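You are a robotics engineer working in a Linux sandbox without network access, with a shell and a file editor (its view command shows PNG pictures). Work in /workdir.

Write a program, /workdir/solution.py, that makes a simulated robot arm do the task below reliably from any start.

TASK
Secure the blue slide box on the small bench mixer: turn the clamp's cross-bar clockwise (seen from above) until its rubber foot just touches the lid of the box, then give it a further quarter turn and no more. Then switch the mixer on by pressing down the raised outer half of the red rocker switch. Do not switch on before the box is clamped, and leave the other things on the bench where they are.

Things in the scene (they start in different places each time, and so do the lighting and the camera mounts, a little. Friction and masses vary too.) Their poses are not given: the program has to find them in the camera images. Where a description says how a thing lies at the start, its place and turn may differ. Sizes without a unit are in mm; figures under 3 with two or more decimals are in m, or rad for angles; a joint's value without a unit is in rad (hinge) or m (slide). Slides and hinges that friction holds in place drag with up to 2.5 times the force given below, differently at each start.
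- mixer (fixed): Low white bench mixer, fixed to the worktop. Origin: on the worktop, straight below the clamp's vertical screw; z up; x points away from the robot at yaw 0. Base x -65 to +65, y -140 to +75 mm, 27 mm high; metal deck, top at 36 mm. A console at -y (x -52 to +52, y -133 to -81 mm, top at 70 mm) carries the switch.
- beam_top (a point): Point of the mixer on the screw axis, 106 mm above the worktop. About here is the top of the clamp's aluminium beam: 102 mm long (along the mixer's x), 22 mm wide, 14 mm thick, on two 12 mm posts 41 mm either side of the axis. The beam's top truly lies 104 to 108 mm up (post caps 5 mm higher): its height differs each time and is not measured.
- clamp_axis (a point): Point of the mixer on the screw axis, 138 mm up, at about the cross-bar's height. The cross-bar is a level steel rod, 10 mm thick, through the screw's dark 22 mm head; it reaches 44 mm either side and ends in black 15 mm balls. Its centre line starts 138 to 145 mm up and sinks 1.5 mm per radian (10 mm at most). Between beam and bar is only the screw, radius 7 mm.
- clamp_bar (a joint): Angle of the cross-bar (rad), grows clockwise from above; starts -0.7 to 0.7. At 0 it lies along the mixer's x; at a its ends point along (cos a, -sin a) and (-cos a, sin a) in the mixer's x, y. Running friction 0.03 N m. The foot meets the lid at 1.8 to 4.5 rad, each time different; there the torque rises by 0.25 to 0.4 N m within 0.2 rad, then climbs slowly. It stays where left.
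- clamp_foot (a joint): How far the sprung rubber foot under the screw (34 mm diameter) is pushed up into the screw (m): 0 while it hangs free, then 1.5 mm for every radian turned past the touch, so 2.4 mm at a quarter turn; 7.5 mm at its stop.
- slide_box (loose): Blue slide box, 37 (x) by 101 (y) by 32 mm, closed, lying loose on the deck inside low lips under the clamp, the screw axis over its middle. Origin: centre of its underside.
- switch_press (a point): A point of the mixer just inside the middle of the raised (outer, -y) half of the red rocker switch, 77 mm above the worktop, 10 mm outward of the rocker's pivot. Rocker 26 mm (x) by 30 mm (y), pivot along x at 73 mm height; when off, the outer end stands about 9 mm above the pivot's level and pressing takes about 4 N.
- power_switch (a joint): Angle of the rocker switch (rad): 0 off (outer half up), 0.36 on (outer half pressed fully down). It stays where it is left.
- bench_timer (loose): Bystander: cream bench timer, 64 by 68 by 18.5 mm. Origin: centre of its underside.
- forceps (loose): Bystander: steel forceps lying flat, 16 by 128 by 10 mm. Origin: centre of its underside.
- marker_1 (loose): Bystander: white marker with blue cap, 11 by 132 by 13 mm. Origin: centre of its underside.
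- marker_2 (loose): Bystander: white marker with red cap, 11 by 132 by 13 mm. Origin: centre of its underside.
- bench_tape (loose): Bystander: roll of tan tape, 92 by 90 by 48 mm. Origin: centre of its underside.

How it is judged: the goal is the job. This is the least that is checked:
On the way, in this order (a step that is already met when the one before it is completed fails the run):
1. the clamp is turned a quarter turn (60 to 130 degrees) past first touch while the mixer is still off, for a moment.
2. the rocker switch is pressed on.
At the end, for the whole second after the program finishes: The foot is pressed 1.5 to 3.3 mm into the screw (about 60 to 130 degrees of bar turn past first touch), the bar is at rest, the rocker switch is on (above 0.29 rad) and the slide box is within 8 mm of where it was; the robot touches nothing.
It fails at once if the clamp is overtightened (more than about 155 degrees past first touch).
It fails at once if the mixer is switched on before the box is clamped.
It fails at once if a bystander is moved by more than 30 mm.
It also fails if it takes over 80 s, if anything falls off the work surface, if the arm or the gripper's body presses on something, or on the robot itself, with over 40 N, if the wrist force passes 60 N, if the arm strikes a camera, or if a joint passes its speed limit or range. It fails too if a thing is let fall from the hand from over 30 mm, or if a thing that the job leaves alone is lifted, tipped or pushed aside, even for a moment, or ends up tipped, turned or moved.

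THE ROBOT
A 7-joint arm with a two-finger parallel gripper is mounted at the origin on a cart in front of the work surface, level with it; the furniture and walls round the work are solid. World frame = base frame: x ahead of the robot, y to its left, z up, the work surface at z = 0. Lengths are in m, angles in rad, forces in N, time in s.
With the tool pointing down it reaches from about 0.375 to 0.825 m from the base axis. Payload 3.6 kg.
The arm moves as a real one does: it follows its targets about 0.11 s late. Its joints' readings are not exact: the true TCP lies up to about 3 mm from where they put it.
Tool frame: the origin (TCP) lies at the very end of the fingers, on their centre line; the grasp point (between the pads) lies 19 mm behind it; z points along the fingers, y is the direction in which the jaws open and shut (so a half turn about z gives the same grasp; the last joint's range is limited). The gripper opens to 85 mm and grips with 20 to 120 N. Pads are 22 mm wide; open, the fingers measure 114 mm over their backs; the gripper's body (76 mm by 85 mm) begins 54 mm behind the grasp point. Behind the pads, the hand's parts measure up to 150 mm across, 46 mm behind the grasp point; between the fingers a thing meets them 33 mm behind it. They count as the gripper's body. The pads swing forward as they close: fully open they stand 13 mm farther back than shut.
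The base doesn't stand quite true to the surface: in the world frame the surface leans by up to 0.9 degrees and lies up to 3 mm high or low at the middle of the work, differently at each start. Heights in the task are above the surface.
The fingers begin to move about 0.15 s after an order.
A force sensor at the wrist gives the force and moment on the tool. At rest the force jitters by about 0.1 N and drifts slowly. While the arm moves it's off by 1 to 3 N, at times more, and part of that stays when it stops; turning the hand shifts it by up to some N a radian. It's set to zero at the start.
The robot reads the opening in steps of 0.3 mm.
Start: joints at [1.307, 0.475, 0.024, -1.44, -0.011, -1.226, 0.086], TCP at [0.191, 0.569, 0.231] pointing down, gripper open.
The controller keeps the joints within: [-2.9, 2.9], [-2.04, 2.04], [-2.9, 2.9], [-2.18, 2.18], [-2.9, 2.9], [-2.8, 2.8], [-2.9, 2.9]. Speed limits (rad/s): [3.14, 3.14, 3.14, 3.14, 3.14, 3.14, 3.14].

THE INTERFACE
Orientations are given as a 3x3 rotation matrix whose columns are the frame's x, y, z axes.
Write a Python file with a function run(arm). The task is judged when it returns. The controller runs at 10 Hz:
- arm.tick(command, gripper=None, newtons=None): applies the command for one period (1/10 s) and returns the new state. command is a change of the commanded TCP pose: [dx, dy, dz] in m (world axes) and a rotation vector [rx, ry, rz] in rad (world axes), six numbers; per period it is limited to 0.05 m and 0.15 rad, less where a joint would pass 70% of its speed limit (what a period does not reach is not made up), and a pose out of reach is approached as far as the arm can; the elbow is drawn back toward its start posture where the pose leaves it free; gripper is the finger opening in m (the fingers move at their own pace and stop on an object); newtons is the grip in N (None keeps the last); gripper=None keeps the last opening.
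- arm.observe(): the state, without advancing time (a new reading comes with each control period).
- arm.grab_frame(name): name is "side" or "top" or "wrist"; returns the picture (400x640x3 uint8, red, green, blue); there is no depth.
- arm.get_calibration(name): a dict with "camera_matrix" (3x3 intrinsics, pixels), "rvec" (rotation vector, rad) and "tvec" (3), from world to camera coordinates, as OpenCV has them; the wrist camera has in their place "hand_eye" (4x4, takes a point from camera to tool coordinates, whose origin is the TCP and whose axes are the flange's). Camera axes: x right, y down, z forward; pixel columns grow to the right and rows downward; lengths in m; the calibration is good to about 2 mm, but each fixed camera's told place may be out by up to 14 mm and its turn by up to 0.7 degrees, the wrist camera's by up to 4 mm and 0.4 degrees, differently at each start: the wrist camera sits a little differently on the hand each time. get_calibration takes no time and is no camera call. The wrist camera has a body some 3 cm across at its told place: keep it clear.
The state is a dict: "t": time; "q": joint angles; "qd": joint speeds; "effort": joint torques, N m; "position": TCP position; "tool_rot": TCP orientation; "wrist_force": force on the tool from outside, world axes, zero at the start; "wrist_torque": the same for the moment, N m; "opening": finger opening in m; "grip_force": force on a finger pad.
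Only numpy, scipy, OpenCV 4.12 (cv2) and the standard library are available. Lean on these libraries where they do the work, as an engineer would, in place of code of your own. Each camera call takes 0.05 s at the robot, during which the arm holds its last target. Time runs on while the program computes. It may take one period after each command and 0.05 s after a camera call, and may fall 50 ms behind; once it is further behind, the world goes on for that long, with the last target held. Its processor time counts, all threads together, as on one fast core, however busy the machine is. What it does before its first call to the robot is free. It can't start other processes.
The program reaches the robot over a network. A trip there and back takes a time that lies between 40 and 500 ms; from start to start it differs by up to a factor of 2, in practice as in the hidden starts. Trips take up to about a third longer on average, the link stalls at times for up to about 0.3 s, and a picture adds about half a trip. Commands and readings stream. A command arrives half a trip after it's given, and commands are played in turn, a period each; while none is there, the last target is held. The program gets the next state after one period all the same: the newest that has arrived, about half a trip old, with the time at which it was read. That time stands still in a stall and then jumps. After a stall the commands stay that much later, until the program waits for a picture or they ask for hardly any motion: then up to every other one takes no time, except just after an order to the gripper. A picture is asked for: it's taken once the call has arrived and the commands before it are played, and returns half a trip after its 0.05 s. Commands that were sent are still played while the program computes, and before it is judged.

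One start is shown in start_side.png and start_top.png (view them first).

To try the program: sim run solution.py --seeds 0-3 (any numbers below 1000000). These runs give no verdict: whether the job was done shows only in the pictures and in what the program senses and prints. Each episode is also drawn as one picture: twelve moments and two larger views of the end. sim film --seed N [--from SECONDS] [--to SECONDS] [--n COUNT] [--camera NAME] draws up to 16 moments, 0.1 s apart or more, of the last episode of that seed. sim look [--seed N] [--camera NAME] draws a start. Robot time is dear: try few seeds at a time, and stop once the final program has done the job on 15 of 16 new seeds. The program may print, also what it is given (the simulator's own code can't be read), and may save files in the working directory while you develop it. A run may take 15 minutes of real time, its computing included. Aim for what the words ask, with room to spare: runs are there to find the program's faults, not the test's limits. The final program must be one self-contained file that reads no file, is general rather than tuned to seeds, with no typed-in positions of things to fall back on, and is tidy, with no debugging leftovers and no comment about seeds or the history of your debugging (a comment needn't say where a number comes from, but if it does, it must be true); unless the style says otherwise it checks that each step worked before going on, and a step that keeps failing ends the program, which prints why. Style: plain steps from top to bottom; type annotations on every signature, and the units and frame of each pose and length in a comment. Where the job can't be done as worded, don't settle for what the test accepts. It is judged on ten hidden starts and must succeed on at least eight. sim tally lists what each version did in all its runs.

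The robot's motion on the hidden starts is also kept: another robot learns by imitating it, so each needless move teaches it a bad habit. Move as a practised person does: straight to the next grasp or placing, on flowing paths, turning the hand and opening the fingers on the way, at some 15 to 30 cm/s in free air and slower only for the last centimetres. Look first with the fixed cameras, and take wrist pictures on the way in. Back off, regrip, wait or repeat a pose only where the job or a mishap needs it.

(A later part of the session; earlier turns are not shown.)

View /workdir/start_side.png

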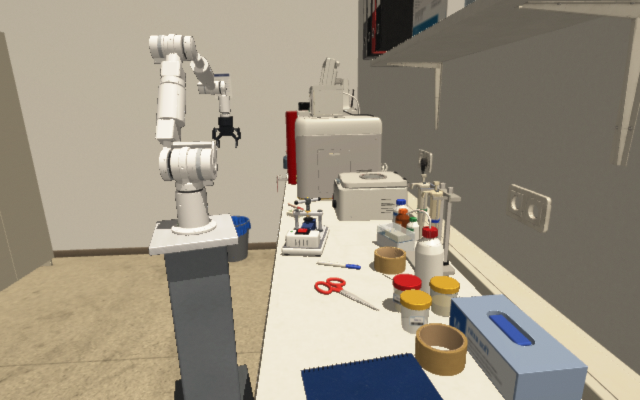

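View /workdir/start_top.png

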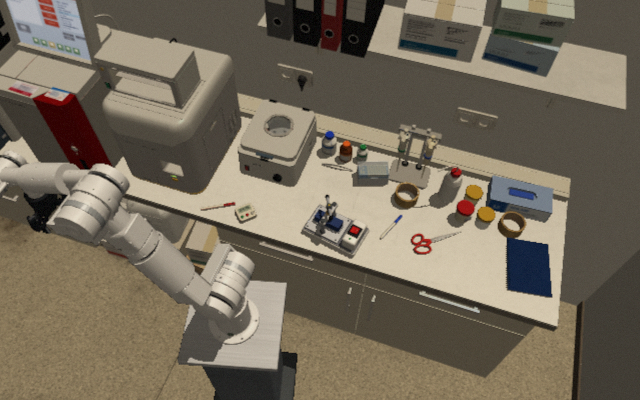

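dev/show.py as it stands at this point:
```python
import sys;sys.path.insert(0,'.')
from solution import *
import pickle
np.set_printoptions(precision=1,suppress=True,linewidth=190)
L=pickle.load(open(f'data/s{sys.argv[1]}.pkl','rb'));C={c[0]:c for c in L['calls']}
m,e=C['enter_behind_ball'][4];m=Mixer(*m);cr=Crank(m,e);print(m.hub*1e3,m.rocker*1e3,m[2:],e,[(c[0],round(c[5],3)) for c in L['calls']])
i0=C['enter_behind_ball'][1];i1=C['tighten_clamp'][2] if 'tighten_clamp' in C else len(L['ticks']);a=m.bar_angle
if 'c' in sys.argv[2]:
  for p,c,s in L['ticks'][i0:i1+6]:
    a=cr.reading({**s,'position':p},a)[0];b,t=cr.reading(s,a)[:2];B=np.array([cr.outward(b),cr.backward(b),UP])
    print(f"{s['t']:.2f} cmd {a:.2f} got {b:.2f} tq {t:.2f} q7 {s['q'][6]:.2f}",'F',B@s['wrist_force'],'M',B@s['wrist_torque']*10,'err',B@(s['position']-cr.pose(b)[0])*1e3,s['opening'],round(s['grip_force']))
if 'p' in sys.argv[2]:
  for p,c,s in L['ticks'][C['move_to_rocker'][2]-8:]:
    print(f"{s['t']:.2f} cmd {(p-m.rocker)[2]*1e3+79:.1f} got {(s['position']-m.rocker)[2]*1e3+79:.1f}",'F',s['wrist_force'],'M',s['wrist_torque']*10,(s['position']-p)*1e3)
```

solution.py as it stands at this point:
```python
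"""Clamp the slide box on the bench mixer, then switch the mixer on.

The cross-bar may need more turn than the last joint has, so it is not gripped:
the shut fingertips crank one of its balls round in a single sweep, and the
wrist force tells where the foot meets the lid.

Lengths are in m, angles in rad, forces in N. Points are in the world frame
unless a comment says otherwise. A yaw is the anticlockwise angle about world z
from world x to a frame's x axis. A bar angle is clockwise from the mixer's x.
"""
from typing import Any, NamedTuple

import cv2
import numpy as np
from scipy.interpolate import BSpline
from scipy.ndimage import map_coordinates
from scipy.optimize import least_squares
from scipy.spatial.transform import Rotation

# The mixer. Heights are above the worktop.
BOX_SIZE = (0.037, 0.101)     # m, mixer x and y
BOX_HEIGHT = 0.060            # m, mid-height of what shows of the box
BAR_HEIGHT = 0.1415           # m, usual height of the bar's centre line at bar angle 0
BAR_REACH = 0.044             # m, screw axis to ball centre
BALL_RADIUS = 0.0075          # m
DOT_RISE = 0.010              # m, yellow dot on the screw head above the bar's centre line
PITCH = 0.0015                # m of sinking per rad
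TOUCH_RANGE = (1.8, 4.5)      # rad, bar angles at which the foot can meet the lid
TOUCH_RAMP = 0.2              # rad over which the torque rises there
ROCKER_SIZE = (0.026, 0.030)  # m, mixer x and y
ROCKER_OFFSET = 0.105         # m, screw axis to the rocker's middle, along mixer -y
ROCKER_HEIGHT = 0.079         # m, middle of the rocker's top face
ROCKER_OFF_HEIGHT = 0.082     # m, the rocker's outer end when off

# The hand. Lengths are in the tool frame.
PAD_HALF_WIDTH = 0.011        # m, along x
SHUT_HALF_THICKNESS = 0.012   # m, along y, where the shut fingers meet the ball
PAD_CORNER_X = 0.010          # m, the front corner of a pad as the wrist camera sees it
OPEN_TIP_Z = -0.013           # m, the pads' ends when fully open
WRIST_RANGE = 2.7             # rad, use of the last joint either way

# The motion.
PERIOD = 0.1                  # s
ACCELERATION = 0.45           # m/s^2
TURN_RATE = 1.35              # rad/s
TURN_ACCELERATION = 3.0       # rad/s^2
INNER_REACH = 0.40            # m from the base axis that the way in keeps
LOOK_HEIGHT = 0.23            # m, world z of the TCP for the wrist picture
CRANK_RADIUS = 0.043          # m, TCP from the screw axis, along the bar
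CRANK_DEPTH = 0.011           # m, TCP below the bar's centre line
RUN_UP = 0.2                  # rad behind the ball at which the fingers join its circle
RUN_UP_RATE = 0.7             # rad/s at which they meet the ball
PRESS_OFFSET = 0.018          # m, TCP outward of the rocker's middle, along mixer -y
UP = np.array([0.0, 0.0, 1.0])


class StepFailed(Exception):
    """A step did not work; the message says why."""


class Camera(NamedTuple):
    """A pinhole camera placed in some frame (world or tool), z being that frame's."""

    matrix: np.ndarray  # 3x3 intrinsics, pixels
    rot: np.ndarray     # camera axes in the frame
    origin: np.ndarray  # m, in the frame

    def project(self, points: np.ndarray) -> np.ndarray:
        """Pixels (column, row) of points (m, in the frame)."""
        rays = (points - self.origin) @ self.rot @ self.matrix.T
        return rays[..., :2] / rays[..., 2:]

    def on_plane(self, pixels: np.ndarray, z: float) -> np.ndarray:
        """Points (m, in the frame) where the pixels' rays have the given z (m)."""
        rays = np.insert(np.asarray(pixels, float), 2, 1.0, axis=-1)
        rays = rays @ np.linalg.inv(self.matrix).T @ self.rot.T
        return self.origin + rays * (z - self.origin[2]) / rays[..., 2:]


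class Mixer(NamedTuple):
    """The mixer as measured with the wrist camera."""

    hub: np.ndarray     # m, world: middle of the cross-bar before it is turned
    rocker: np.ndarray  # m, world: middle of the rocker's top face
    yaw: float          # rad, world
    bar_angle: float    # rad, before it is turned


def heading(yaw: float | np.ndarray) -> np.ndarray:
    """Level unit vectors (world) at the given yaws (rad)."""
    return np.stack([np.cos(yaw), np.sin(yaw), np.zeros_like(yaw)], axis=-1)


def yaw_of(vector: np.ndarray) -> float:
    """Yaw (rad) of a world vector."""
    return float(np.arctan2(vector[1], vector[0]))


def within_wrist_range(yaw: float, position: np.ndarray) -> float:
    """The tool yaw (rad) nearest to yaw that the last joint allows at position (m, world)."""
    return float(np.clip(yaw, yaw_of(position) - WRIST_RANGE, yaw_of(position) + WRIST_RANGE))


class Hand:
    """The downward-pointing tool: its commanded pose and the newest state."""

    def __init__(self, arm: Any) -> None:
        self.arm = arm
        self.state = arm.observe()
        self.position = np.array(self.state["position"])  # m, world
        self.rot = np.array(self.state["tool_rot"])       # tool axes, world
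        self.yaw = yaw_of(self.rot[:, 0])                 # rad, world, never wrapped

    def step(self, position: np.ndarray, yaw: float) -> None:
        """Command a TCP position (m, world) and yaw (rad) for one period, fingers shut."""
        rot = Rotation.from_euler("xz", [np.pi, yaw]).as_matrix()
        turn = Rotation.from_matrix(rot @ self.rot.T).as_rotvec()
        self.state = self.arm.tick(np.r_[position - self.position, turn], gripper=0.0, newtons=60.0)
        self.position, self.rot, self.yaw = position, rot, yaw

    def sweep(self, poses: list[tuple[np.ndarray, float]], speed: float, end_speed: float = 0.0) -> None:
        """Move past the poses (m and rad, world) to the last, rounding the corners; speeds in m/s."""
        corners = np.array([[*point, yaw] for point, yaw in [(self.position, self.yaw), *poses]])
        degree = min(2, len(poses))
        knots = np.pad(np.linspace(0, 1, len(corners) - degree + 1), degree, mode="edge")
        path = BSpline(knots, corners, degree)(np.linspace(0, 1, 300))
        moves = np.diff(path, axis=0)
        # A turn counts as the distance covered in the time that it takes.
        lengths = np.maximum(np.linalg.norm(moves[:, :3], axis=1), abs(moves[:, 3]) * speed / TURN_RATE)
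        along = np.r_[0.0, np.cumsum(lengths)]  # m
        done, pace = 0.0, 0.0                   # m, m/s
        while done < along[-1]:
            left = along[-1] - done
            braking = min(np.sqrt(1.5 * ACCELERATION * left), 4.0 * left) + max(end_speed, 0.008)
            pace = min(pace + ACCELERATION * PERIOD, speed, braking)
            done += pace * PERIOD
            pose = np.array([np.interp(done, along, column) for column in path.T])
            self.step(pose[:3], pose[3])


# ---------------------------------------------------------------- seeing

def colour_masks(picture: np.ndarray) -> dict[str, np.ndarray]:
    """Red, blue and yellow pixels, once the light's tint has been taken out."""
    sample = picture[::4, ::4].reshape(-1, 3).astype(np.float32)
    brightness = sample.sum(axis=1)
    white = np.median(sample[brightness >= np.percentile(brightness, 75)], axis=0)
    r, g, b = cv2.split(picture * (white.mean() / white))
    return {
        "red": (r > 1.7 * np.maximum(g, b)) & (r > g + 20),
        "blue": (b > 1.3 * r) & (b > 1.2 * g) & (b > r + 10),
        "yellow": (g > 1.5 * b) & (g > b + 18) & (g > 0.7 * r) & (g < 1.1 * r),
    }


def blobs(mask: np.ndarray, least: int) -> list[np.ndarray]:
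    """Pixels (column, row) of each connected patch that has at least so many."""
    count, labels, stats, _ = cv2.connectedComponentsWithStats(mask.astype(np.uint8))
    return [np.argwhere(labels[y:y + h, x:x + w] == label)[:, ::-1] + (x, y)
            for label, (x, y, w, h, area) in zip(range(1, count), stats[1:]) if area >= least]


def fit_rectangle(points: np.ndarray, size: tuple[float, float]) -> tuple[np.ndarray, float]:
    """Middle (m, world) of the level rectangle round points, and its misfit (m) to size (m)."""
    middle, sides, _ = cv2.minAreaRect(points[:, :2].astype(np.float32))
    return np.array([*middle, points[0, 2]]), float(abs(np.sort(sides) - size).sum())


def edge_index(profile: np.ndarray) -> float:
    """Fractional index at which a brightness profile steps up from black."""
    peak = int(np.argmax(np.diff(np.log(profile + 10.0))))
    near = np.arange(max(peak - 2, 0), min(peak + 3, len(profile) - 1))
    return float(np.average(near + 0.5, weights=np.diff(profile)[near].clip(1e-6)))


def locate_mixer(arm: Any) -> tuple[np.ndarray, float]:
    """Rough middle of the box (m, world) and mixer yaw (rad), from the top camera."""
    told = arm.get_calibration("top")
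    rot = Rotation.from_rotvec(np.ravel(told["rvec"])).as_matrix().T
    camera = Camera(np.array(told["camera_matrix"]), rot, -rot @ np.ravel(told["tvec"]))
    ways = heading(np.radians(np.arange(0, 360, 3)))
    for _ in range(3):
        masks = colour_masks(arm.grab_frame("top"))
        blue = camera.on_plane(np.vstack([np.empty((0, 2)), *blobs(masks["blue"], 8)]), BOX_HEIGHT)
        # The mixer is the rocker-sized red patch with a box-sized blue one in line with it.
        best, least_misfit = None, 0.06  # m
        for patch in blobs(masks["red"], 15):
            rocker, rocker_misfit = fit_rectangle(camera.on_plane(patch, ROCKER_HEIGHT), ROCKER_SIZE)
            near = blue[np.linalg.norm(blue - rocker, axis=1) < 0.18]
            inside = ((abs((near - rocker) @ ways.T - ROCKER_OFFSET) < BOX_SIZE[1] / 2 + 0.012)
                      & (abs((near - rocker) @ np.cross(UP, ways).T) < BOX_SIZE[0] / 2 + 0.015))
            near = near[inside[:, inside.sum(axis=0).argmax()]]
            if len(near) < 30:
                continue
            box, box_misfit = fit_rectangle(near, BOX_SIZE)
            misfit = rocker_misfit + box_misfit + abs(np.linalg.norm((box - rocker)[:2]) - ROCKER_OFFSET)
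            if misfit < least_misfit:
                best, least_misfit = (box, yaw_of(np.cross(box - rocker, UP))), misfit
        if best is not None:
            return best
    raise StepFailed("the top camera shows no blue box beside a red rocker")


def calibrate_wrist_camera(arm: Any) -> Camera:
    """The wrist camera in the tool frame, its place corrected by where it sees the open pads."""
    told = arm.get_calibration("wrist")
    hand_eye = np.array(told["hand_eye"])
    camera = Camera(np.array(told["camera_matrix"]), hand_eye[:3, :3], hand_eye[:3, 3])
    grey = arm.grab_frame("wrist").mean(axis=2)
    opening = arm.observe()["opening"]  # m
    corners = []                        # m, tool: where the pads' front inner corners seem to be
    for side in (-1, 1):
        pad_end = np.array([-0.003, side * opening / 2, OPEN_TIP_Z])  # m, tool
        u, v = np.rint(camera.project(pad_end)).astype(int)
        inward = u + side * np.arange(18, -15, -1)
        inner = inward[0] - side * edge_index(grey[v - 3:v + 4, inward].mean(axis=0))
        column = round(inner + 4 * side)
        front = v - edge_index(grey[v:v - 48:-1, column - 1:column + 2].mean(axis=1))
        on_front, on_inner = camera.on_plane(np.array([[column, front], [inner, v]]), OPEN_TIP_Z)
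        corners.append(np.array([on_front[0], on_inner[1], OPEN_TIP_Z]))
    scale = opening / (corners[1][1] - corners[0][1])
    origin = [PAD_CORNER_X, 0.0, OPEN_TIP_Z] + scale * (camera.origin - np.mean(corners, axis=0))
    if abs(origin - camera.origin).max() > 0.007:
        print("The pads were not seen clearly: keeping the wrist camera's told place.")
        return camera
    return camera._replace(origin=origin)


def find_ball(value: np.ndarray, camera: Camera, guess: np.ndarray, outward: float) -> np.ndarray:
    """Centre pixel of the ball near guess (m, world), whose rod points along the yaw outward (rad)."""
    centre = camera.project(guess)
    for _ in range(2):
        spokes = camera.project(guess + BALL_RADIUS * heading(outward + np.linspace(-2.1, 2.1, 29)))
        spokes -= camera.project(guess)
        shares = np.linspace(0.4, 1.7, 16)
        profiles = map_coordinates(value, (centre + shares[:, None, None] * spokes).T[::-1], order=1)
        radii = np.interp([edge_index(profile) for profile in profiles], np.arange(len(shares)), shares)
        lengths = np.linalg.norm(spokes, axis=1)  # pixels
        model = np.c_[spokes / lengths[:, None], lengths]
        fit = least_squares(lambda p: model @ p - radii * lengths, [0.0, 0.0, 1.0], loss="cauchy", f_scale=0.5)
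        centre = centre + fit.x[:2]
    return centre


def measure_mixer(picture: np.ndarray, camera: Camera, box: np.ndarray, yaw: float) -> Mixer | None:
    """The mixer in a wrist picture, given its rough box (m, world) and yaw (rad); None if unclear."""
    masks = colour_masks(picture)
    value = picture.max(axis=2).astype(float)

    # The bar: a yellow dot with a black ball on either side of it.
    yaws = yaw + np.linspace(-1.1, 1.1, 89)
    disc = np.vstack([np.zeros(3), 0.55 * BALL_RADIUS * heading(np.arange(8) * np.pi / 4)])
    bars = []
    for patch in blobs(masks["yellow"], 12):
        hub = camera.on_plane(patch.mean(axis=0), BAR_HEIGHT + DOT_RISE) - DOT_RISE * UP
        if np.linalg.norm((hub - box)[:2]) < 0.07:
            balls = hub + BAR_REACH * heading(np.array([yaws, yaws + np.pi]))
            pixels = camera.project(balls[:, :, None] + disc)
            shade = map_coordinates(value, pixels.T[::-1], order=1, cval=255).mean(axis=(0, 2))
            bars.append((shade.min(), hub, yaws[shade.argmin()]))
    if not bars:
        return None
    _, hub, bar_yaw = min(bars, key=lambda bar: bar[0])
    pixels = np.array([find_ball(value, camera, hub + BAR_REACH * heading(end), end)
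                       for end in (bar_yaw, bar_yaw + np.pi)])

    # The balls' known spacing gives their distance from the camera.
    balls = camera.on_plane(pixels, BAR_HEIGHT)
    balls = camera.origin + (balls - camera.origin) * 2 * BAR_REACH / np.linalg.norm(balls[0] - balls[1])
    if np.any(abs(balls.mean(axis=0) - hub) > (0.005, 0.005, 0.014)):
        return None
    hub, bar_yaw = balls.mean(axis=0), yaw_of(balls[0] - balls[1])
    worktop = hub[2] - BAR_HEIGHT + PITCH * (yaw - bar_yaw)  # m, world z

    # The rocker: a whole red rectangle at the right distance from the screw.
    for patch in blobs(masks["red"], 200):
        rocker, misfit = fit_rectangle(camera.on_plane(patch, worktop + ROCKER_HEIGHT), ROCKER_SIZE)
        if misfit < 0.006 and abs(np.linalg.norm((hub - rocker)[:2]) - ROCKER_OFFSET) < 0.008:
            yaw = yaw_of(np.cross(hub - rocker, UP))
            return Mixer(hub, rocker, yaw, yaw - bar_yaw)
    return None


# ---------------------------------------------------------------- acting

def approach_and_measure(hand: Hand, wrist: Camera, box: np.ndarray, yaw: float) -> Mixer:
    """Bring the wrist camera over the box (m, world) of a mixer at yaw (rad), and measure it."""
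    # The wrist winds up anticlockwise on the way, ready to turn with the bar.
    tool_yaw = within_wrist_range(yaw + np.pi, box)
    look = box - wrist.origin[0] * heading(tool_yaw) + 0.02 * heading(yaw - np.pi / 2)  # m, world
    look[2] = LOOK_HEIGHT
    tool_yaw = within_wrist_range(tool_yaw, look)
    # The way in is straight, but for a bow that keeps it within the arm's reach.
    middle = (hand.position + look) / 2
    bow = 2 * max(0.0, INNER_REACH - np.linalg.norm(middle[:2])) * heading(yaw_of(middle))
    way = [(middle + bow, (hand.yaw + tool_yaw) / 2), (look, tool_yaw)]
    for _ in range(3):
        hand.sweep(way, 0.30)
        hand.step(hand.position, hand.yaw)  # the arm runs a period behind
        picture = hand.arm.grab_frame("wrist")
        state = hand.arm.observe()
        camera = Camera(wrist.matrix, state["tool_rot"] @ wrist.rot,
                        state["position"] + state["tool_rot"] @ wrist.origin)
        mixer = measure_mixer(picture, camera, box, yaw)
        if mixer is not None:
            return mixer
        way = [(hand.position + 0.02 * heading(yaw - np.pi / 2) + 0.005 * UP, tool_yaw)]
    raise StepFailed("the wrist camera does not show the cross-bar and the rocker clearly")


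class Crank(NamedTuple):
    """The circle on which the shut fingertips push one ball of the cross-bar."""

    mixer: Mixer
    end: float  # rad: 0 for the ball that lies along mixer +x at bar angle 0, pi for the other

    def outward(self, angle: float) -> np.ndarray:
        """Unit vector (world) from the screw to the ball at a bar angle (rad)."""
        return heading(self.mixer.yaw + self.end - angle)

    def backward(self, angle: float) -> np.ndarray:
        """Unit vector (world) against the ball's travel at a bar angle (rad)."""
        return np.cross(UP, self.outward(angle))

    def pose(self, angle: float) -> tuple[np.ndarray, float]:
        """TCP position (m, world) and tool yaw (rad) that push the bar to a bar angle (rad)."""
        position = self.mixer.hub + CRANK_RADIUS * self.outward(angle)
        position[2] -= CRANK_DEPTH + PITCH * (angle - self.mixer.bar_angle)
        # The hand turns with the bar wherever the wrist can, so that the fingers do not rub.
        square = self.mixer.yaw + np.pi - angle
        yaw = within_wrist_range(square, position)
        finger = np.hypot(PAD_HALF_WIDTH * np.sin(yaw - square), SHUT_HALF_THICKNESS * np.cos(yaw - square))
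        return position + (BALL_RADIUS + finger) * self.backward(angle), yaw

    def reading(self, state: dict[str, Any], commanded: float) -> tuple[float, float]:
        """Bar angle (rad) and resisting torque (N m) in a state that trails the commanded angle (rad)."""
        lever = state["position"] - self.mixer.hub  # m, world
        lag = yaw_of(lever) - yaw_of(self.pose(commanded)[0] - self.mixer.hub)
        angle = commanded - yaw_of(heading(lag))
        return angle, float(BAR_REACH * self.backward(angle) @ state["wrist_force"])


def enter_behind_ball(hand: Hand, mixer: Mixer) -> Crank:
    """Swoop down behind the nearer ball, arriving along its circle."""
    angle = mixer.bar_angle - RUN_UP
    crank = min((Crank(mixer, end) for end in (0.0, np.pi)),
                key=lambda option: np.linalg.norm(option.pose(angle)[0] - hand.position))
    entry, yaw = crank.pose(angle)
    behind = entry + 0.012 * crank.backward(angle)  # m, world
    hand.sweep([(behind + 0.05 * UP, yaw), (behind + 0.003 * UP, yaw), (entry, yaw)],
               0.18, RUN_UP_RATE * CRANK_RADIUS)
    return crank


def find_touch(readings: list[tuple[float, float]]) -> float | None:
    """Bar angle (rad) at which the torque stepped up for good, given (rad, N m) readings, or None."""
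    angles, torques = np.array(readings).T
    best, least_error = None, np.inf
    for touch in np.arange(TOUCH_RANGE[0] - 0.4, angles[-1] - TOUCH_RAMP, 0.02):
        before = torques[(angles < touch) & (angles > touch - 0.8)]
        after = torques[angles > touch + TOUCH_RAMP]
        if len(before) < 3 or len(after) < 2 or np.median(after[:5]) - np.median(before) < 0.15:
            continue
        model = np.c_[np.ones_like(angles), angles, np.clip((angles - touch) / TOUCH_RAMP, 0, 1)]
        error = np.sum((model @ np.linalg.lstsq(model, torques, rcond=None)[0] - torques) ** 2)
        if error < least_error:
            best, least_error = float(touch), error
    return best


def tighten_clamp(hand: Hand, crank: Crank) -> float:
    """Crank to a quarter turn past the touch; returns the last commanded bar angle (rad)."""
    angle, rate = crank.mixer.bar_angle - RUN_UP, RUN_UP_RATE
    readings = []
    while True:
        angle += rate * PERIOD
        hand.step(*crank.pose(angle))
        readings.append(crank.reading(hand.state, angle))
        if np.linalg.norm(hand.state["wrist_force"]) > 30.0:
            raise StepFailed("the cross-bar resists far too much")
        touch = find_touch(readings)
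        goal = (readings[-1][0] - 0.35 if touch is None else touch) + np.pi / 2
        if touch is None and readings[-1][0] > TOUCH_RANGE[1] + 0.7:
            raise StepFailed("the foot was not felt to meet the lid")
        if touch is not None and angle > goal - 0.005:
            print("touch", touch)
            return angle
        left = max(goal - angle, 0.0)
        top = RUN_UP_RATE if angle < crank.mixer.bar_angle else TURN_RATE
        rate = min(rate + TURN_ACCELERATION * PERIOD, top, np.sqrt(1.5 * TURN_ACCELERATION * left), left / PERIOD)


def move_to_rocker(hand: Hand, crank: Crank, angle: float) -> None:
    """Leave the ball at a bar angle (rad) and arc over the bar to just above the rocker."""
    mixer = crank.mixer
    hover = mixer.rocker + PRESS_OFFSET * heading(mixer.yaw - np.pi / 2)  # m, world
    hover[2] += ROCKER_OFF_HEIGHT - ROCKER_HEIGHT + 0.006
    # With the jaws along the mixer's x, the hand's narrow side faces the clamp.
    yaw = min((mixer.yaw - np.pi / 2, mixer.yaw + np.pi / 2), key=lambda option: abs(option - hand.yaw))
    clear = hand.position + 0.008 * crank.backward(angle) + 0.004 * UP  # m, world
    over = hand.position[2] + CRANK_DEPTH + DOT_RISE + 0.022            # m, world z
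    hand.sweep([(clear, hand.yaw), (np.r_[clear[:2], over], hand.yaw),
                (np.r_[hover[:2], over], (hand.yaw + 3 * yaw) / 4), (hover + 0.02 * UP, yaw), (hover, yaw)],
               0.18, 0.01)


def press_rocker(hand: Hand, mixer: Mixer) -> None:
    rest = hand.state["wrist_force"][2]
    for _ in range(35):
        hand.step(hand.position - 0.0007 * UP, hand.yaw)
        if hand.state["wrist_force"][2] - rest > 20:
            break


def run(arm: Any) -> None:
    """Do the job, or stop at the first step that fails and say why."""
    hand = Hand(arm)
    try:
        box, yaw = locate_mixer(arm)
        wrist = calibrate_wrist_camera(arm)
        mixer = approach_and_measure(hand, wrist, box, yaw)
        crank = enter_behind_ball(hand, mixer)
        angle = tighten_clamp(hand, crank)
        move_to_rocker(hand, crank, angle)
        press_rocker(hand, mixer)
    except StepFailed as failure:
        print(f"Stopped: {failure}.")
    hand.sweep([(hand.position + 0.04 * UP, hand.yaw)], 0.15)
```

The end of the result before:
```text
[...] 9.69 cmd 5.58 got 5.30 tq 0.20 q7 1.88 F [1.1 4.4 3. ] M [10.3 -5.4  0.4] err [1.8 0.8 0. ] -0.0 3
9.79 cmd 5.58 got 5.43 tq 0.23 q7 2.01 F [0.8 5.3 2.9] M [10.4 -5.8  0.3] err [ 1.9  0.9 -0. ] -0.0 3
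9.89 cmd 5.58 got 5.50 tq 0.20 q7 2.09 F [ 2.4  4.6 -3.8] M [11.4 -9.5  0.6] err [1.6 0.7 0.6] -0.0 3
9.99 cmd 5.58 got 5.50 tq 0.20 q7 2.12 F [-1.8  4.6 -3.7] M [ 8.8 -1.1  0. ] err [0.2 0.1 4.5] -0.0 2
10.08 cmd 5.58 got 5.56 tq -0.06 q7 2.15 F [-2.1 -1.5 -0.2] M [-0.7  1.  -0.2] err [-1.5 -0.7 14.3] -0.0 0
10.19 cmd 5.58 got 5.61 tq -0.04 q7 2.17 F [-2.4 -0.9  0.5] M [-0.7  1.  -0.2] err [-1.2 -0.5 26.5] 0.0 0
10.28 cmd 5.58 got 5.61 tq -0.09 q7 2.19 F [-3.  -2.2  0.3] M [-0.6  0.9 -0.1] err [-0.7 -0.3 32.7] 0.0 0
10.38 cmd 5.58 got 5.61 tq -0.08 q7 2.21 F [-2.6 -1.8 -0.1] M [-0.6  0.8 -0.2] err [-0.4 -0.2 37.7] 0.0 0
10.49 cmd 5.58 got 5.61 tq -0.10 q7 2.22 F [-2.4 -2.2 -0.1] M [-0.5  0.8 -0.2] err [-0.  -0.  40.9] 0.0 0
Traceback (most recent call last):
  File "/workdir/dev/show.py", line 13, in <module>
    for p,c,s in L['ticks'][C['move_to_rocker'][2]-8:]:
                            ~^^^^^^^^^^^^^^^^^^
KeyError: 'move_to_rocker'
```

```bash
cd /workdir; cat > dev/t6.py <<'E'
import sys;sys.path.insert(0,'.')
from solution import *
import pickle
np.set_printoptions(precision=3,suppress=True,linewidth=190)
L=pickle.load(open('data/s0.pkl','rb'));C={c[0]:c for c in L['calls']}
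m,e=C['enter_behind_ball'][4];m=Mixer(*m);cr=Crank(m,e);i=C['enter_behind_ball'][2];T=L['ticks'][i-3:]
F=np.array([s['wrist_force'] for _,_,s in T]);M=np.array([s['wrist_torque'] for _,_,s in T]);t=np.linspace(0,1,len(T))
for k in (0,1): print(np.linalg.lstsq(np.c_[M[:,:2],t*0+1,t,t*t],F[:,k],rcond=None)[0])
print(M[:5].mean(0),M[-4:].mean(0));M0=M[:5].mean(0);a=m.bar_angle
for p,c,s in T:
    a=cr.reading({**s,'position':p},a)[0];b,_=cr.reading(s,a);mm=s['wrist_torque']-M0;f=np.cross(UP,mm)/.16
    tq=np.cross(s['position']-m.hub,f)[2]+mm[2];print(f"{b:.2f} {tq:.3f} {.044*f@cr.backward(b):.3f} {s['effort'][6]:.2f}",'#'*int(tq*200))
E
python3 dev/t6.py
```

View /workdir/pics/film_10_0.png

```bash
cd /workdir; f=$(sim film --seed 0 --from 4.3 --to 9.9 --n 12 --camera wrist | grep -o '/workdir.*png'); cp $f data/m.png
```

View /workdir/data/m.png

```text
[ -0.793  -5.577  -2.017  10.615 -10.693]
[ 5.284 -1.81   0.094 -3.384  1.492]
[-0.012  0.061  0.004] [-0.076  0.074 -0.015]
0.08 0.009 0.005 0.13 #
0.03 -0.007 -0.001 -0.08 
0.07 0.015 0.007 -0.06 ##
0.17 -0.010 -0.007 -0.15 
0.27 -0.006 -0.005 -0.15 
0.35 -0.007 -0.002 -0.13 
0.44 -0.004 0.006 -0.06 
0.51 0.068 0.051 0.22 #############
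0.63 0.047 0.040 0.13 #########
0.79 0.028 0.039 0.14 #####
0.92 0.037 0.041 0.12 #######
1.03 0.028 0.037 0.10 #####
1.15 0.069 0.048 0.12 #############
1.27 0.060 0.048 0.10 ###########
1.40 0.062 0.043 0.11 ############
1.53 0.049 0.049 0.08 #########
1.66 0.034 0.051 0.09 ######
1.80 0.032 0.045 0.15 ######
1.93 0.057 0.044 0.14 ###########
2.06 0.038 0.046 0.13 #######
2.19 0.058 0.049 0.12 ###########
2.32 0.052 0.043 0.15 ##########
2.45 0.036 0.048 0.03 #######
2.57 0.018 0.041 0.11 ###
2.69 0.044 0.049 0.11 ########
2.80 0.046 0.059 0.12 #########
2.93 0.027 0.054 0.17 #####
3.08 0.021 0.051 0.19 ####
3.20 0.023 0.059 0.22 ####
3.34 0.008 0.045 0.17 #
3.48 0.018 0.038 0.20 ###
3.59 0.034 0.059 0.14 ######
3.73 0.103 0.128 0.24 ####################
3.85 0.145 0.196 0.19 #############################
4.01 0.180 0.238 0.27 ###################################
4.20 0.168 0.192 0.16 #################################
4.32 0.178 0.235 0.24 ###################################
4.45 0.173 0.241 0.23 ##################################
4.60 0.198 0.258 0.27 #######################################
4.76 0.209 0.267 0.32 #########################################
4.90 0.226 0.271 0.23 #############################################
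4.98 0.219 0.263 0.17 ###########################################
5.16 0.249 0.277 0.16 #################################################
5.30 0.243 0.278 0.27 ################################################
5.43 0.235 0.283 0.26 ##############################################
5.50 0.247 0.311 0.24 #################################################
5.50 0.213 0.239 0.16 ##########################################
5.56 -0.038 -0.021 0.14 
5.61 -0.034 -0.019 0.12 
5.61 -0.021 -0.016 0.09 
5.61 -0.036 -0.018 0.18 
5.61 -0.036 -0.013 0.16
```

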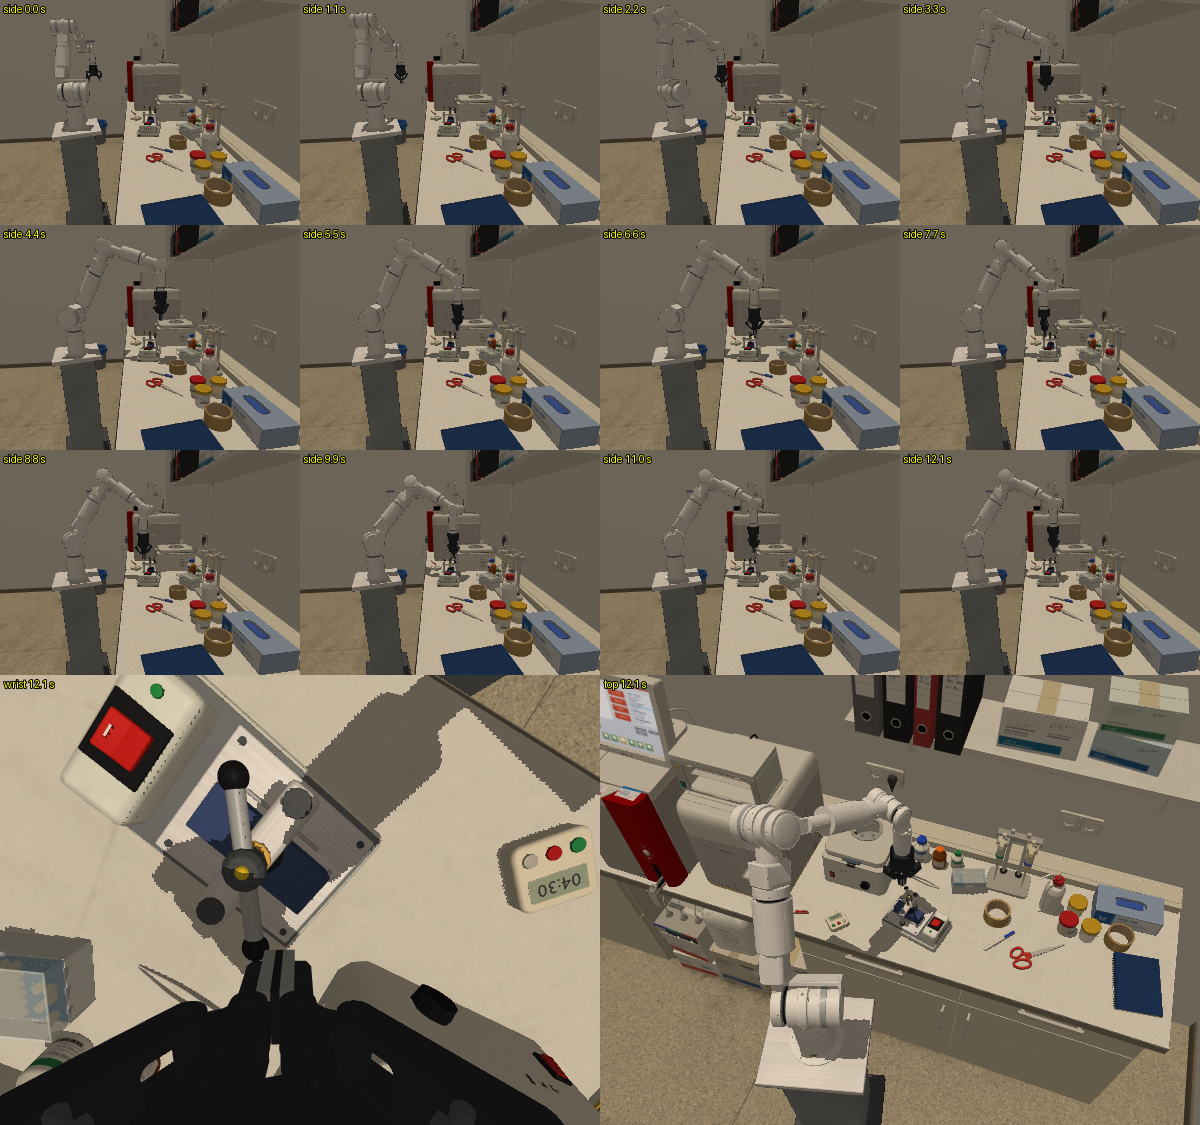

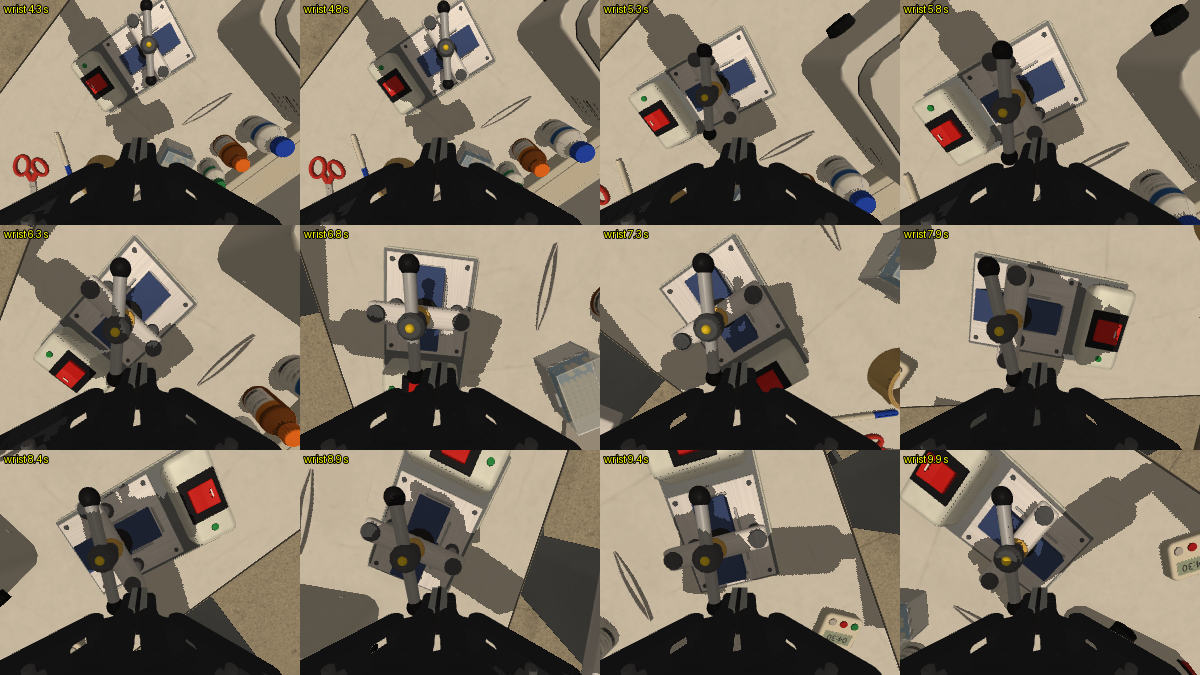

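```bash
cd /workdir; python3 - <<'E'
s=open('solution.py').read()
a=s.index("    def reading(");b=s.index("def enter_behind_ball")
s=s[:a]+'''    def angle_at(self, position: np.ndarray, near: float) -> float:
        """The bar angle (rad), within half a turn of near (rad), that a TCP position (m, world) gives."""
        lag = yaw_of(position - self.mixer.hub) - yaw_of(self.pose(near)[0] - self.mixer.hub)
        return near - yaw_of(heading(lag))


'''+s[b:]
a=s.index("def find_touch");b=s.index("def move_to_rocker")
s=s[:a]+'''def find_touch(angles: list[float], pushes: list[float]) -> float | None:
    """The bar angle (rad) at which the push (N) rose above the free-running drag and stayed there."""
    angle, push = np.array(angles), np.array(pushes)
    free = angle < TOUCH_RANGE[0] - 0.3
    if free.all():
        return None
    excess = push - np.median(push[free][-6:]) - TOUCH_PUSH  # N
    for i in np.flatnonzero((excess[:-1] <= 0) & (excess[1:] > 0)):
        following = excess[i + 1:][angle[i + 1:] < max(angle[i + 1], TOUCH_RANGE[0]) + 0.5]
        if np.median(following) > 0:
            return float(np.interp(0.0, excess[i:i + 2], angle[i:i + 2]))
    return None


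def tighten_clamp(hand: Hand, crank: Crank) -> float:
    """Crank to a quarter turn past the touch; returns the last commanded bar angle (rad)."""
    angle, rate = crank.mixer.bar_angle - RUN_UP, RUN_UP_RATE  # rad, rad/s
    unloaded = hand.state["wrist_torque"]                      # N m, world
    angles, pushes = [angle], [0.0]                            # rad, N: read while the bar advances
    while True:
        angle += rate * PERIOD
        hand.step(*crank.pose(angle))
        # The wrist's moment shows a sideways push on the fingertips far more cleanly than its force.
        force = np.cross(UP, hand.state["wrist_torque"] - unloaded) / SENSOR_LEVER  # N, world
        if np.linalg.norm(force) > 30.0:
            raise StepFailed("the cross-bar resists far too much")
        reached = crank.angle_at(hand.state["position"], angle)
        if reached > angles[-1] + 0.03:
            angles.append(reached)
            pushes.append(float(force @ crank.backward(reached)))
        touch = find_touch(angles, pushes)
        if touch is None and reached > TOUCH_RANGE[1] + 0.6:
            raise StepFailed("the foot was not felt to meet the lid")
        # Readings come late, so never aim beyond a quarter turn past the last one that ran free.
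        left = max((angles[-1] if touch is None else touch) + np.pi / 2 - angle, 0.0)  # rad
        if touch is not None and left < 0.005:
            print("touch", touch)
            return angle
        fastest = RUN_UP_RATE if angle < crank.mixer.bar_angle else TURN_RATE
        rate = min(rate + TURN_ACCELERATION * PERIOD, fastest, np.sqrt(1.5 * TURN_ACCELERATION * left), left / PERIOD)


'''+s[b:]
s=s.replace("TOUCH_RAMP = 0.2              # rad over which the torque rises there","TOUCH_PUSH = 1.8              # N at the ball, above the free-running drag, that marks the touch")
s=s.replace("WRIST_RANGE =","SENSOR_LEVER = 0.17           # m, along z, from the wrist sensor to the fingertips\nWRIST_RANGE =",1)
open('solution.py','w').write(s)
t=open('dev/show.py').read()
t=t.replace("a=cr.reading({**s,'position':p},a)[0];b,t=cr.reading(s,a)[:2];","a=cr.angle_at(p,a);b=cr.angle_at(s['position'],a);t=np.cross(UP,s['wrist_torque'])@cr.backward(b)/.17;")
open('dev/show.py','w').write(t)
d=s.replace("        hand.step(*crank.pose(angle))\n","""        hand.step(*crank.pose(angle))
        if angle-globals().setdefault('_last',angle)>.5:
            globals()['_last']=angle; st=hand.state
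            for _ in range(3): hand.step(hand.position,hand.yaw)
            hand.arm.grab_frame('wrist'); hand.state=st; rate=.2
""")
open('dev/diag.py','w').write(d+open('dev/tail.py').read())
E
sim run dev/diag.py --seeds 0-1 | tee data/out.txt; awk '/^seed [0-9]+:/{s=$2;sub(":","",s)} /LOG/{system("mv " $2 " data/sd" s ".pkl")}' data/out.txt
cat > dev/t7.py <<'E'
import sys;sys.path.insert(0,'.')
from solution import *
import pickle
np.set_printoptions(precision=1,suppress=True,linewidth=190)
for n in sys.argv[1:]:
  L=pickle.load(open(f'data/s{n}.pkl','rb'));C={c[0]:c for c in L['calls']}
  m,e=C['enter_behind_ball'][4];m=Mixer(*m);cr=Crank(m,e);w=Camera(*C['calibrate_wrist_camera'][4]);a=m.bar_angle;print(n,e,a,w.origin*1e3-[73.8,10.2,-142.9])
  for nm,im,s in L['pics'][3:-2]:
    a=cr.angle_at(s['position'],a);cam=Camera(w.matrix,s['tool_rot']@w.rot,s['position']+s['tool_rot']@w.origin);z=m.hub[2]-PITCH*(a-m.bar_angle)
    hub=min((cam.on_plane(p.mean(0),z+DOT_RISE)-DOT_RISE*UP for p in blobs(colour_masks(im)['yellow'],12)),key=lambda h:np.linalg.norm(h-m.hub))
    v=im.max(2).astype(float);ys=m.yaw+e+np.pi-a+np.linspace(-.4,.4,41);y=ys[map_coordinates(cv2.blur(v,(19,19)),cam.project(hub+.044*heading(ys)).T[::-1],order=1).argmin()]
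    b=cam.on_plane(find_ball(v,cam,hub+.044*heading(y),y),z)
    print(f"got {a:.2f} bar-got {yaw_of(heading(m.yaw+e+np.pi-yaw_of(b-hub)-a)):.3f} push {np.cross(UP,s['wrist_torque'])@cr.backward(a)/.17:.1f}",(hub-m.hub)*1e3,round((hub-m.hub)@cr.backward(a)/.044,3))
E
python3 dev/t7.py d0 d1; python3 dev/show.py d0 p; python3 dev/show.py d1 p
```

```text
seed 0: ran (21.66 s)
  peaks (forces smoothed over 0.04 s; joint_speed as a share of its limit): {'wrist_N': 28.33, 'joint_speed': 0.47}
  printed:
    touch 3.70882808672197
    LOG data/r_86619234.pkl
seed 1: ran (23.98 s)
  peaks (forces smoothed over 0.04 s; joint_speed as a share of its limit): {'wrist_N': 27.7, 'joint_speed': 0.45}
  printed:
    touch 4.2069679519630965
    LOG data/r_81579752.pkl
seed 0 drawn, picture: /workdir/pics/film_12_0.png
seed 1 drawn, picture: /workdir/pics/film_12_1.png
2 run
d0 0.0 0.4782684959878358 [ 2.2 -1.2  2. ]
got 0.87 bar-got 0.093 push -0.2 [ 2.1  1.3 -0.6] 0.053
got 1.33 bar-got 0.039 push 0.7 [ 1.4  2.  -1.3] 0.021
got 1.85 bar-got 0.043 push 0.8 [ 2.1  1.6 -2.1] 0.01
got 2.36 bar-got 0.017 push 1.1 [ 2.7  1.7 -2.8] -0.019
got 2.89 bar-got 0.002 push 0.7 [ 3.3  1.6 -3.6] -0.052
got 3.38 bar-got -0.014 push 0.9 [ 3.5  1.3 -4.4] -0.075
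got 3.86 bar-got -0.022 push 3.4 [ 3.6  0.  -5.1] -0.076
got 4.44 bar-got -0.048 push 4.4 [ 4.1  0.2 -5.9] -0.091
got 4.96 bar-got -0.039 push 5.3 [ 3.7 -0.4 -6.7] -0.07
d1 3.141592653589793 -0.24798518175783163 [1.8 2.8 1.5]
got 0.07 bar-got 0.045 push -0.0 [ 1.2  0.9 -0.5] -0.014
got 0.67 bar-got 0.174 push -0.0 [-19.5  23.8  -1.4] -0.324
[ 453.  -248.4  141.4] [ 404.6 -341.6   79.6] (-0.4786426677293542, 0.4782684959878358) 0.0 [('locate_mixer', 0.048), ('calibrate_wrist_camera', 0.018), ('measure_mixer', 0.057), ('enter_behind_ball', 0.011), ('tighten_clamp', 0.205), ('move_to_rocker', 0.034), ('press_rocker', 0.036)]
15.99 cmd 147.4 got 165.0 F [-1.9 -3.   0.8] M [-1.   0.4 -0.2] [13.1 24.3 17.6]
16.10 cmd 130.2 got 160.0 F [-0.7 -3.2  0.3] M [-1.   0.6 -0.4] [ 7.8 10.7 29.8]
16.20 cmd 112.3 got 149.0 F [-0.8 -4.7 -0.7] M [-1.3  0.  -0.4] [ 2.7 -3.7 36.7]
16.30 cmd 101.6 got 132.4 F [-0.5 -4.2 -0.5] M [-1.1  0.4 -0.4] [ 0.5 -6.1 30.8]
16.40 cmd 95.2 got 117.6 F [-2.2 -4.1  0.3] M [-1.2  0.6 -0.3] [ 0.1 -5.6 22.4]
16.49 cmd 91.3 got 107.5 F [-0.9 -3.2 -0.2] M [-0.9  0.2 -0.2] [-0.2 -5.1 16.2]
16.60 cmd 89.0 got 100.6 F [-1.3 -3.7  0.1] M [-1.   0.4 -0.3] [ 0.1 -3.6 11.6]
16.70 cmd 88.0 got 96.2 F [-1.4 -3.  -0.2] M [-1.1  0.5 -0.3] [ 1.1 -1.9  8.2]
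16.80 cmd 87.3 got 93.0 F [-0.7 -3.2  0. ] M [-1.   0.4 -0.2] [2.4 0.2 5.7]
16.90 cmd 86.6 got 91.2 F [-0.2 -3.1  0. ] M [-1.   0.1 -0.3] [3.3 1.3 4.6]
17.00 cmd 85.9 got 90.2 F [-0.9 -3.5  0.1] M [-1.1  0.3 -0.3] [2.2 0.4 4.3]
17.10 cmd 85.2 got 89.4 F [-0.6 -3.1  0.4] M [-1.2  0.4 -0.3] [ 1.6 -0.2  4.2]
17.20 cmd 84.5 got 88.6 F [-0.8 -3.6  0. ] M [-1.2  0.4 -0.2] [ 1.1 -0.6  4.1]
17.29 cmd 83.8 got 87.9 F [-1.1 -3.6  0. ] M [-1.   0.4 -0.1] [ 0.9 -0.9  4.1]
17.39 cmd 83.1 got 87.2 F [-0.7 -3.5  0.1] M [-1.1  0.4 -0.2] [ 0.8 -1.   4.1]
17.48 cmd 82.4 got 86.5 F [-0.8 -3.3 -0.4] M [-1.1  0.4 -0.4] [ 0.7 -1.   4.1]
17.60 cmd 81.7 got 85.8 F [-1.  -3.5 -0.4] M [-1.3  0.5 -0.3] [ 0.7 -1.   4.1]
17.69 cmd 81.0 got 85.1 F [-1.2 -3.4 -0.2] M [-1.1  0.2 -0.2] [ 0.7 -1.   4.1]
17.80 cmd 80.3 got 84.2 F [-0.9 -3.1  0.1] M [-1.1  0.6 -0.4] [ 0.7 -1.   3.9]
17.89 cmd 79.6 got 83.6 F [-1.  -2.8  0. ] M [-1.1  0.5 -0.4] [ 0.7 -1.   4. ]
18.00 cmd 78.9 got 82.8 F [-1.  -3.   0.1] M [-1.1  0.3 -0.2] [ 0.7 -1.   3.9]
18.10 cmd 78.2 got 82.1 F [-1.  -3.4  0. ] M [-1.   0.4 -0.3] [ 0.7 -1.   3.9]
18.20 cmd 77.5 got 81.6 F [-1.2 -2.9  2.6] M [ 0.1  0.8 -0.3] [ 0.8 -1.   4.1]
18.30 cmd 76.8 got 81.2 F [-1.7 -2.4  6.5] M [ 1.1  2.4 -0.3] [ 0.7 -1.1  4.4]
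18.38 cmd 76.1 got 80.9 F [-2.4 -2.5  6.8] M [ 0.6  2.9 -0.3] [ 0.6 -1.3  4.8]
18.50 cmd 75.4 got 80.2 F [-2.8 -3.2  6.8] M [ 0.1  3.4 -0.1] [ 0.5 -1.7  4.8]
18.60 cmd 74.7 got 79.5 F [-2.5 -2.7  6.5] M [-0.2  2.5 -0.1] [ 0.2 -2.1  4.8]
18.70 cmd 74.0 got 78.7 F [-1.9 -3.3  6.2] M [-0.6  2.4 -0.2] [ 0.  -2.4  4.7]
18.79 cmd 73.3 got 78.1 F [-1.8 -3.3  6.3] M [-0.6  2.3 -0.1] [-0.1 -2.6  4.8]
18.90 cmd 72.6 got 77.3 F [-1.8 -3.4  5.9] M [-0.9  2.  -0.4] [-0.3 -2.9  4.7]
19.00 cmd 71.9 got 76.7 F [-2.  -3.1  9.3] M [ 0.7  1.8 -0.3] [-0.4 -3.   4.8]
19.10 cmd 71.2 got 76.6 F [-3.  -1.8 14.6] M [ 2.9  4.  -0.2] [-0.3 -3.1  5.4]
19.20 cmd 70.5 got 76.4 F [-4.2 -0.8 20.3] M [ 5.4  6.3 -0. ] [-0.3 -3.1  5.9]
19.30 cmd 75.0 got 76.2 F [-5.5  0.6 25.7] M [8.1 7.8 0.2] [-0.2 -3.2  1.2]
19.40 cmd 84.0 got 76.2 F [-6.8  1.5 27.4] M [10.5 10.5  0.2] [-0.1 -3.2 -7.8]
19.49 cmd 95.4 got 76.7 F [-1.3 -4.3 10.6] M [-2.5  0.7 -0.5] [ -0.4  -3.  -18.7]
19.60 cmd 102.2 got 80.7 F [-0.5 -2.9 -1.6] M [-1.   0.3 -0.2] [ -2.8  -0.5 -21.5]
19.70 cmd 106.3 got 91.7 F [-0.8 -3.7 -0.4] M [-1.4  0.2 -0.2] [ -2.4  -1.  -14.7]
19.79 cmd 108.8 got 100.2 F [-1.3 -3.2  0.1] M [-1.2  0.5 -0.5] [-0.9 -1.1 -8.6]
19.90 cmd 110.3 got 106.5 F [-2.  -3.7  0.2] M [-1.2  0.4 -0.2] [ 0.8  0.  -3.8]
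19.99 cmd 110.5 got 109.7 F [-0.7 -3.4  0.2] M [-1.1  0.2 -0.2] [ 1.2  0.2 -0.8]
[ 425.9 -234.2  142. ] [ 453.3 -335.6   79.1] (0.26362410354708626, -0.24798518175783163) 3.141592653589793 [('locate_mixer', 0.048), ('calibrate_wrist_camera', 0.019), ('measure_mixer', 0.053), ('enter_behind_ball', 0.018), ('tighten_clamp', 0.272), ('move_to_rocker', 0.028), ('press_rocker', 0.046)]
18.17 cmd 141.8 got 163.5 F [-2.   2.   0.9] M [ 0.1 -0.1 -0.3] [-3.3 13.7 21.7]
18.27 cmd 123.8 got 154.2 F [-0.8  2.   0.7] M [-0.1  0.2 -0.5] [-0.2  4.  30.4]
18.37 cmd 108.5 got 141.0 F [0.2 0.3 0.1] M [-0.3 -0.6 -0.3] [ 5.2 -1.9 32.5]
18.46 cmd 99.3 got 126.1 F [-1.8  1.2  0.1] M [ 0.   0.3 -0.4] [ 5.6 -2.4 26.8]
18.56 cmd 93.8 got 113.1 F [-2.3  1.   0.1] M [ 0.1  0.1 -0.5] [ 5.2 -2.1 19.3]
18.66 cmd 90.5 got 103.7 F [-1.7  1.1 -0.4] M [ 0.1  0.1 -0.4] [ 4.8 -1.4 13.2]
18.75 cmd 88.5 got 97.8 F [-1.9  1.2  0.7] M [ 0.2  0.2 -0.2] [ 4.9 -0.8  9.4]
18.87 cmd 88.0 got 93.1 F [-1.7  1.3  0.6] M [ 0.1  0.2 -0.1] [ 4.9 -0.3  5.1]
18.97 cmd 87.3 got 91.0 F [-1.8  1.4 -0.1] M [ 0.1  0.2 -0.2] [ 4.9 -0.   3.7]
19.07 cmd 86.6 got 89.9 F [-1.8  1.2  0. ] M [ 0.1  0.1 -0.5] [5.  0.1 3.3]
19.17 cmd 85.9 got 89.0 F [-2.   1.   0.1] M [ 0.2  0.1 -0.4] [5.  0.2 3.1]
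19.27 cmd 85.2 got 88.2 F [-1.7  1.1 -0. ] M [ 0.1  0.3 -0.3] [4.9 0.2 3. ]
19.37 cmd 84.5 got 87.4 F [-1.7  1.   0. ] M [ 0.3  0.2 -0.3] [4.9 0.2 2.9]
19.47 cmd 83.8 got 86.7 F [-1.9  1.2  0.1] M [ 0.1  0.3 -0.2] [4.9 0.2 2.9]
19.57 cmd 83.1 got 86.0 F [-1.7  1.3  0.1] M [ 0.2  0.2 -0.3] [4.9 0.2 2.9]
19.67 cmd 82.4 got 85.2 F [-2.1  1.3  0.1] M [ 0.2  0.1 -0.3] [4.9 0.2 2.8]
19.77 cmd 81.7 got 84.5 F [-1.8  1.1 -0.1] M [ 0.2  0.2 -0.2] [4.9 0.2 2.8]
19.87 cmd 81.0 got 83.8 F [-1.7  1.3 -0. ] M [ 0.1  0.3 -0.3] [4.9 0.2 2.8]
19.96 cmd 80.3 got 83.2 F [-1.9  1.5  0.2] M [ 0.   0.2 -0.3] [4.9 0.2 2.9]
20.07 cmd 79.6 got 82.4 F [-2.3  1.2  0.3] M [ 0.2  0.1 -0.3] [4.9 0.2 2.8]
20.17 cmd 78.9 got 81.7 F [-1.9  1.5 -0. ] M [ 0.2  0.4 -0.3] [4.9 0.2 2.8]
20.27 cmd 78.2 got 81.0 F [-1.6  1.7 -0.1] M [ 0.2  0.1 -0.4] [4.9 0.2 2.8]
20.37 cmd 77.5 got 80.3 F [-1.8  1.2  0.2] M [ 0.2  0.2 -0.4] [4.9 0.2 2.8]
20.46 cmd 76.8 got 80.0 F [-2.4  2.6  4.8] M [ 2.5  1.9 -0.2] [4.9 0.1 3.2]
20.56 cmd 76.1 got 79.6 F [-2.8  1.9  5.9] M [ 1.7  2.1 -0.4] [ 5.  -0.1  3.5]
20.67 cmd 75.4 got 79.1 F [-2.6  1.4  6.3] M [ 0.4  1.7 -0.2] [ 5.  -0.4  3.7]
20.77 cmd 74.7 got 78.5 F [-2.3  0.7  6.8] M [-0.8  1.5 -0.1] [ 5.1 -0.7  3.8]
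20.87 cmd 74.0 got 77.9 F [-2.3 -0.1  6.9] M [-1.7  1.2 -0.4] [ 5.2 -1.   3.9]
20.97 cmd 73.3 got 77.3 F [-2.3 -0.   6.9] M [-2.4  1.6 -0.4] [ 5.3 -1.4  4. ]
21.07 cmd 72.6 got 76.6 F [-2.6 -0.2  7.2] M [-2.6  1.7 -0.2] [ 5.4 -1.7  4. ]
21.16 cmd 71.9 got 76.0 F [-2.4 -0.2  6.9] M [-2.8  1.6 -0.2] [ 5.4 -1.9  4.1]
21.26 cmd 71.2 got 75.5 F [-2.2  0.3 10. ] M [-1.6  1.5 -0.1] [ 5.4 -2.1  4.3]
21.37 cmd 70.5 got 75.4 F [-2.1  0.9 13.4] M [-0.1  1.7 -0.2] [ 5.4 -2.1  4.9]
21.47 cmd 69.8 got 75.2 F [-3.2  2.2 18.5] M [ 2.8  3.3 -0.3] [ 5.5 -2.1  5.4]
21.57 cmd 69.1 got 75.1 F [-4.3  3.4 23.2] M [ 5.5  5.2 -0.1] [ 5.5 -2.2  6. ]
21.67 cmd 73.6 got 75.0 F [-5.1  4.8 27.7] M [ 8.1  6.9 -0.3] [ 5.5 -2.2  1.4]
21.76 cmd 82.6 got 75.0 F [-4.3  4.4 26.7] M [ 6.8  5.4 -0.2] [ 5.5 -2.2 -7.6]
21.87 cmd 94.0 got 75.9 F [ 2.7  6.9 -1. ] M [ 4.6 -4.  -0.5] [  4.8  -0.5 -18.1]
21.96 cmd 100.8 got 82.0 F [-2.   1.7 -0.8] M [ 0.3  0.4 -0.5] [  1.9   2.  -18.8]
22.05 cmd 104.9 got 92.3 F [-1.1  0.6  0.5] M [-0.1  0.2 -0.2] [  3.3   1.2 -12.7]
22.17 cmd 107.4 got 101.4 F [-1.4  1.9  0.3] M [ 0.1  0.1 -0.4] [ 4.1  0.7 -6. ]
22.27 cmd 108.9 got 106.0 F [-0.9  1.5  0.2] M [ 0.1  0.2 -0.2] [ 4.4  0.5 -2.9]
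22.37 cmd 109.1 got 108.7 F [-2.1  1.5  0.1] M [ 0.1  0.1 -0.4] [ 4.6  0.4 -0.4]
Traceback (most recent call last):
  File "/workdir/dev/t7.py", line 10, in <module>
    hub=min((cam.on_plane(p.mean(0),z+DOT_RISE)-DOT_RISE*UP for p in blobs(colour_masks(im)['yellow'],12)),key=lambda h:np.linalg.norm(h-m.hub))
ValueError: min() iterable argument is empty
```

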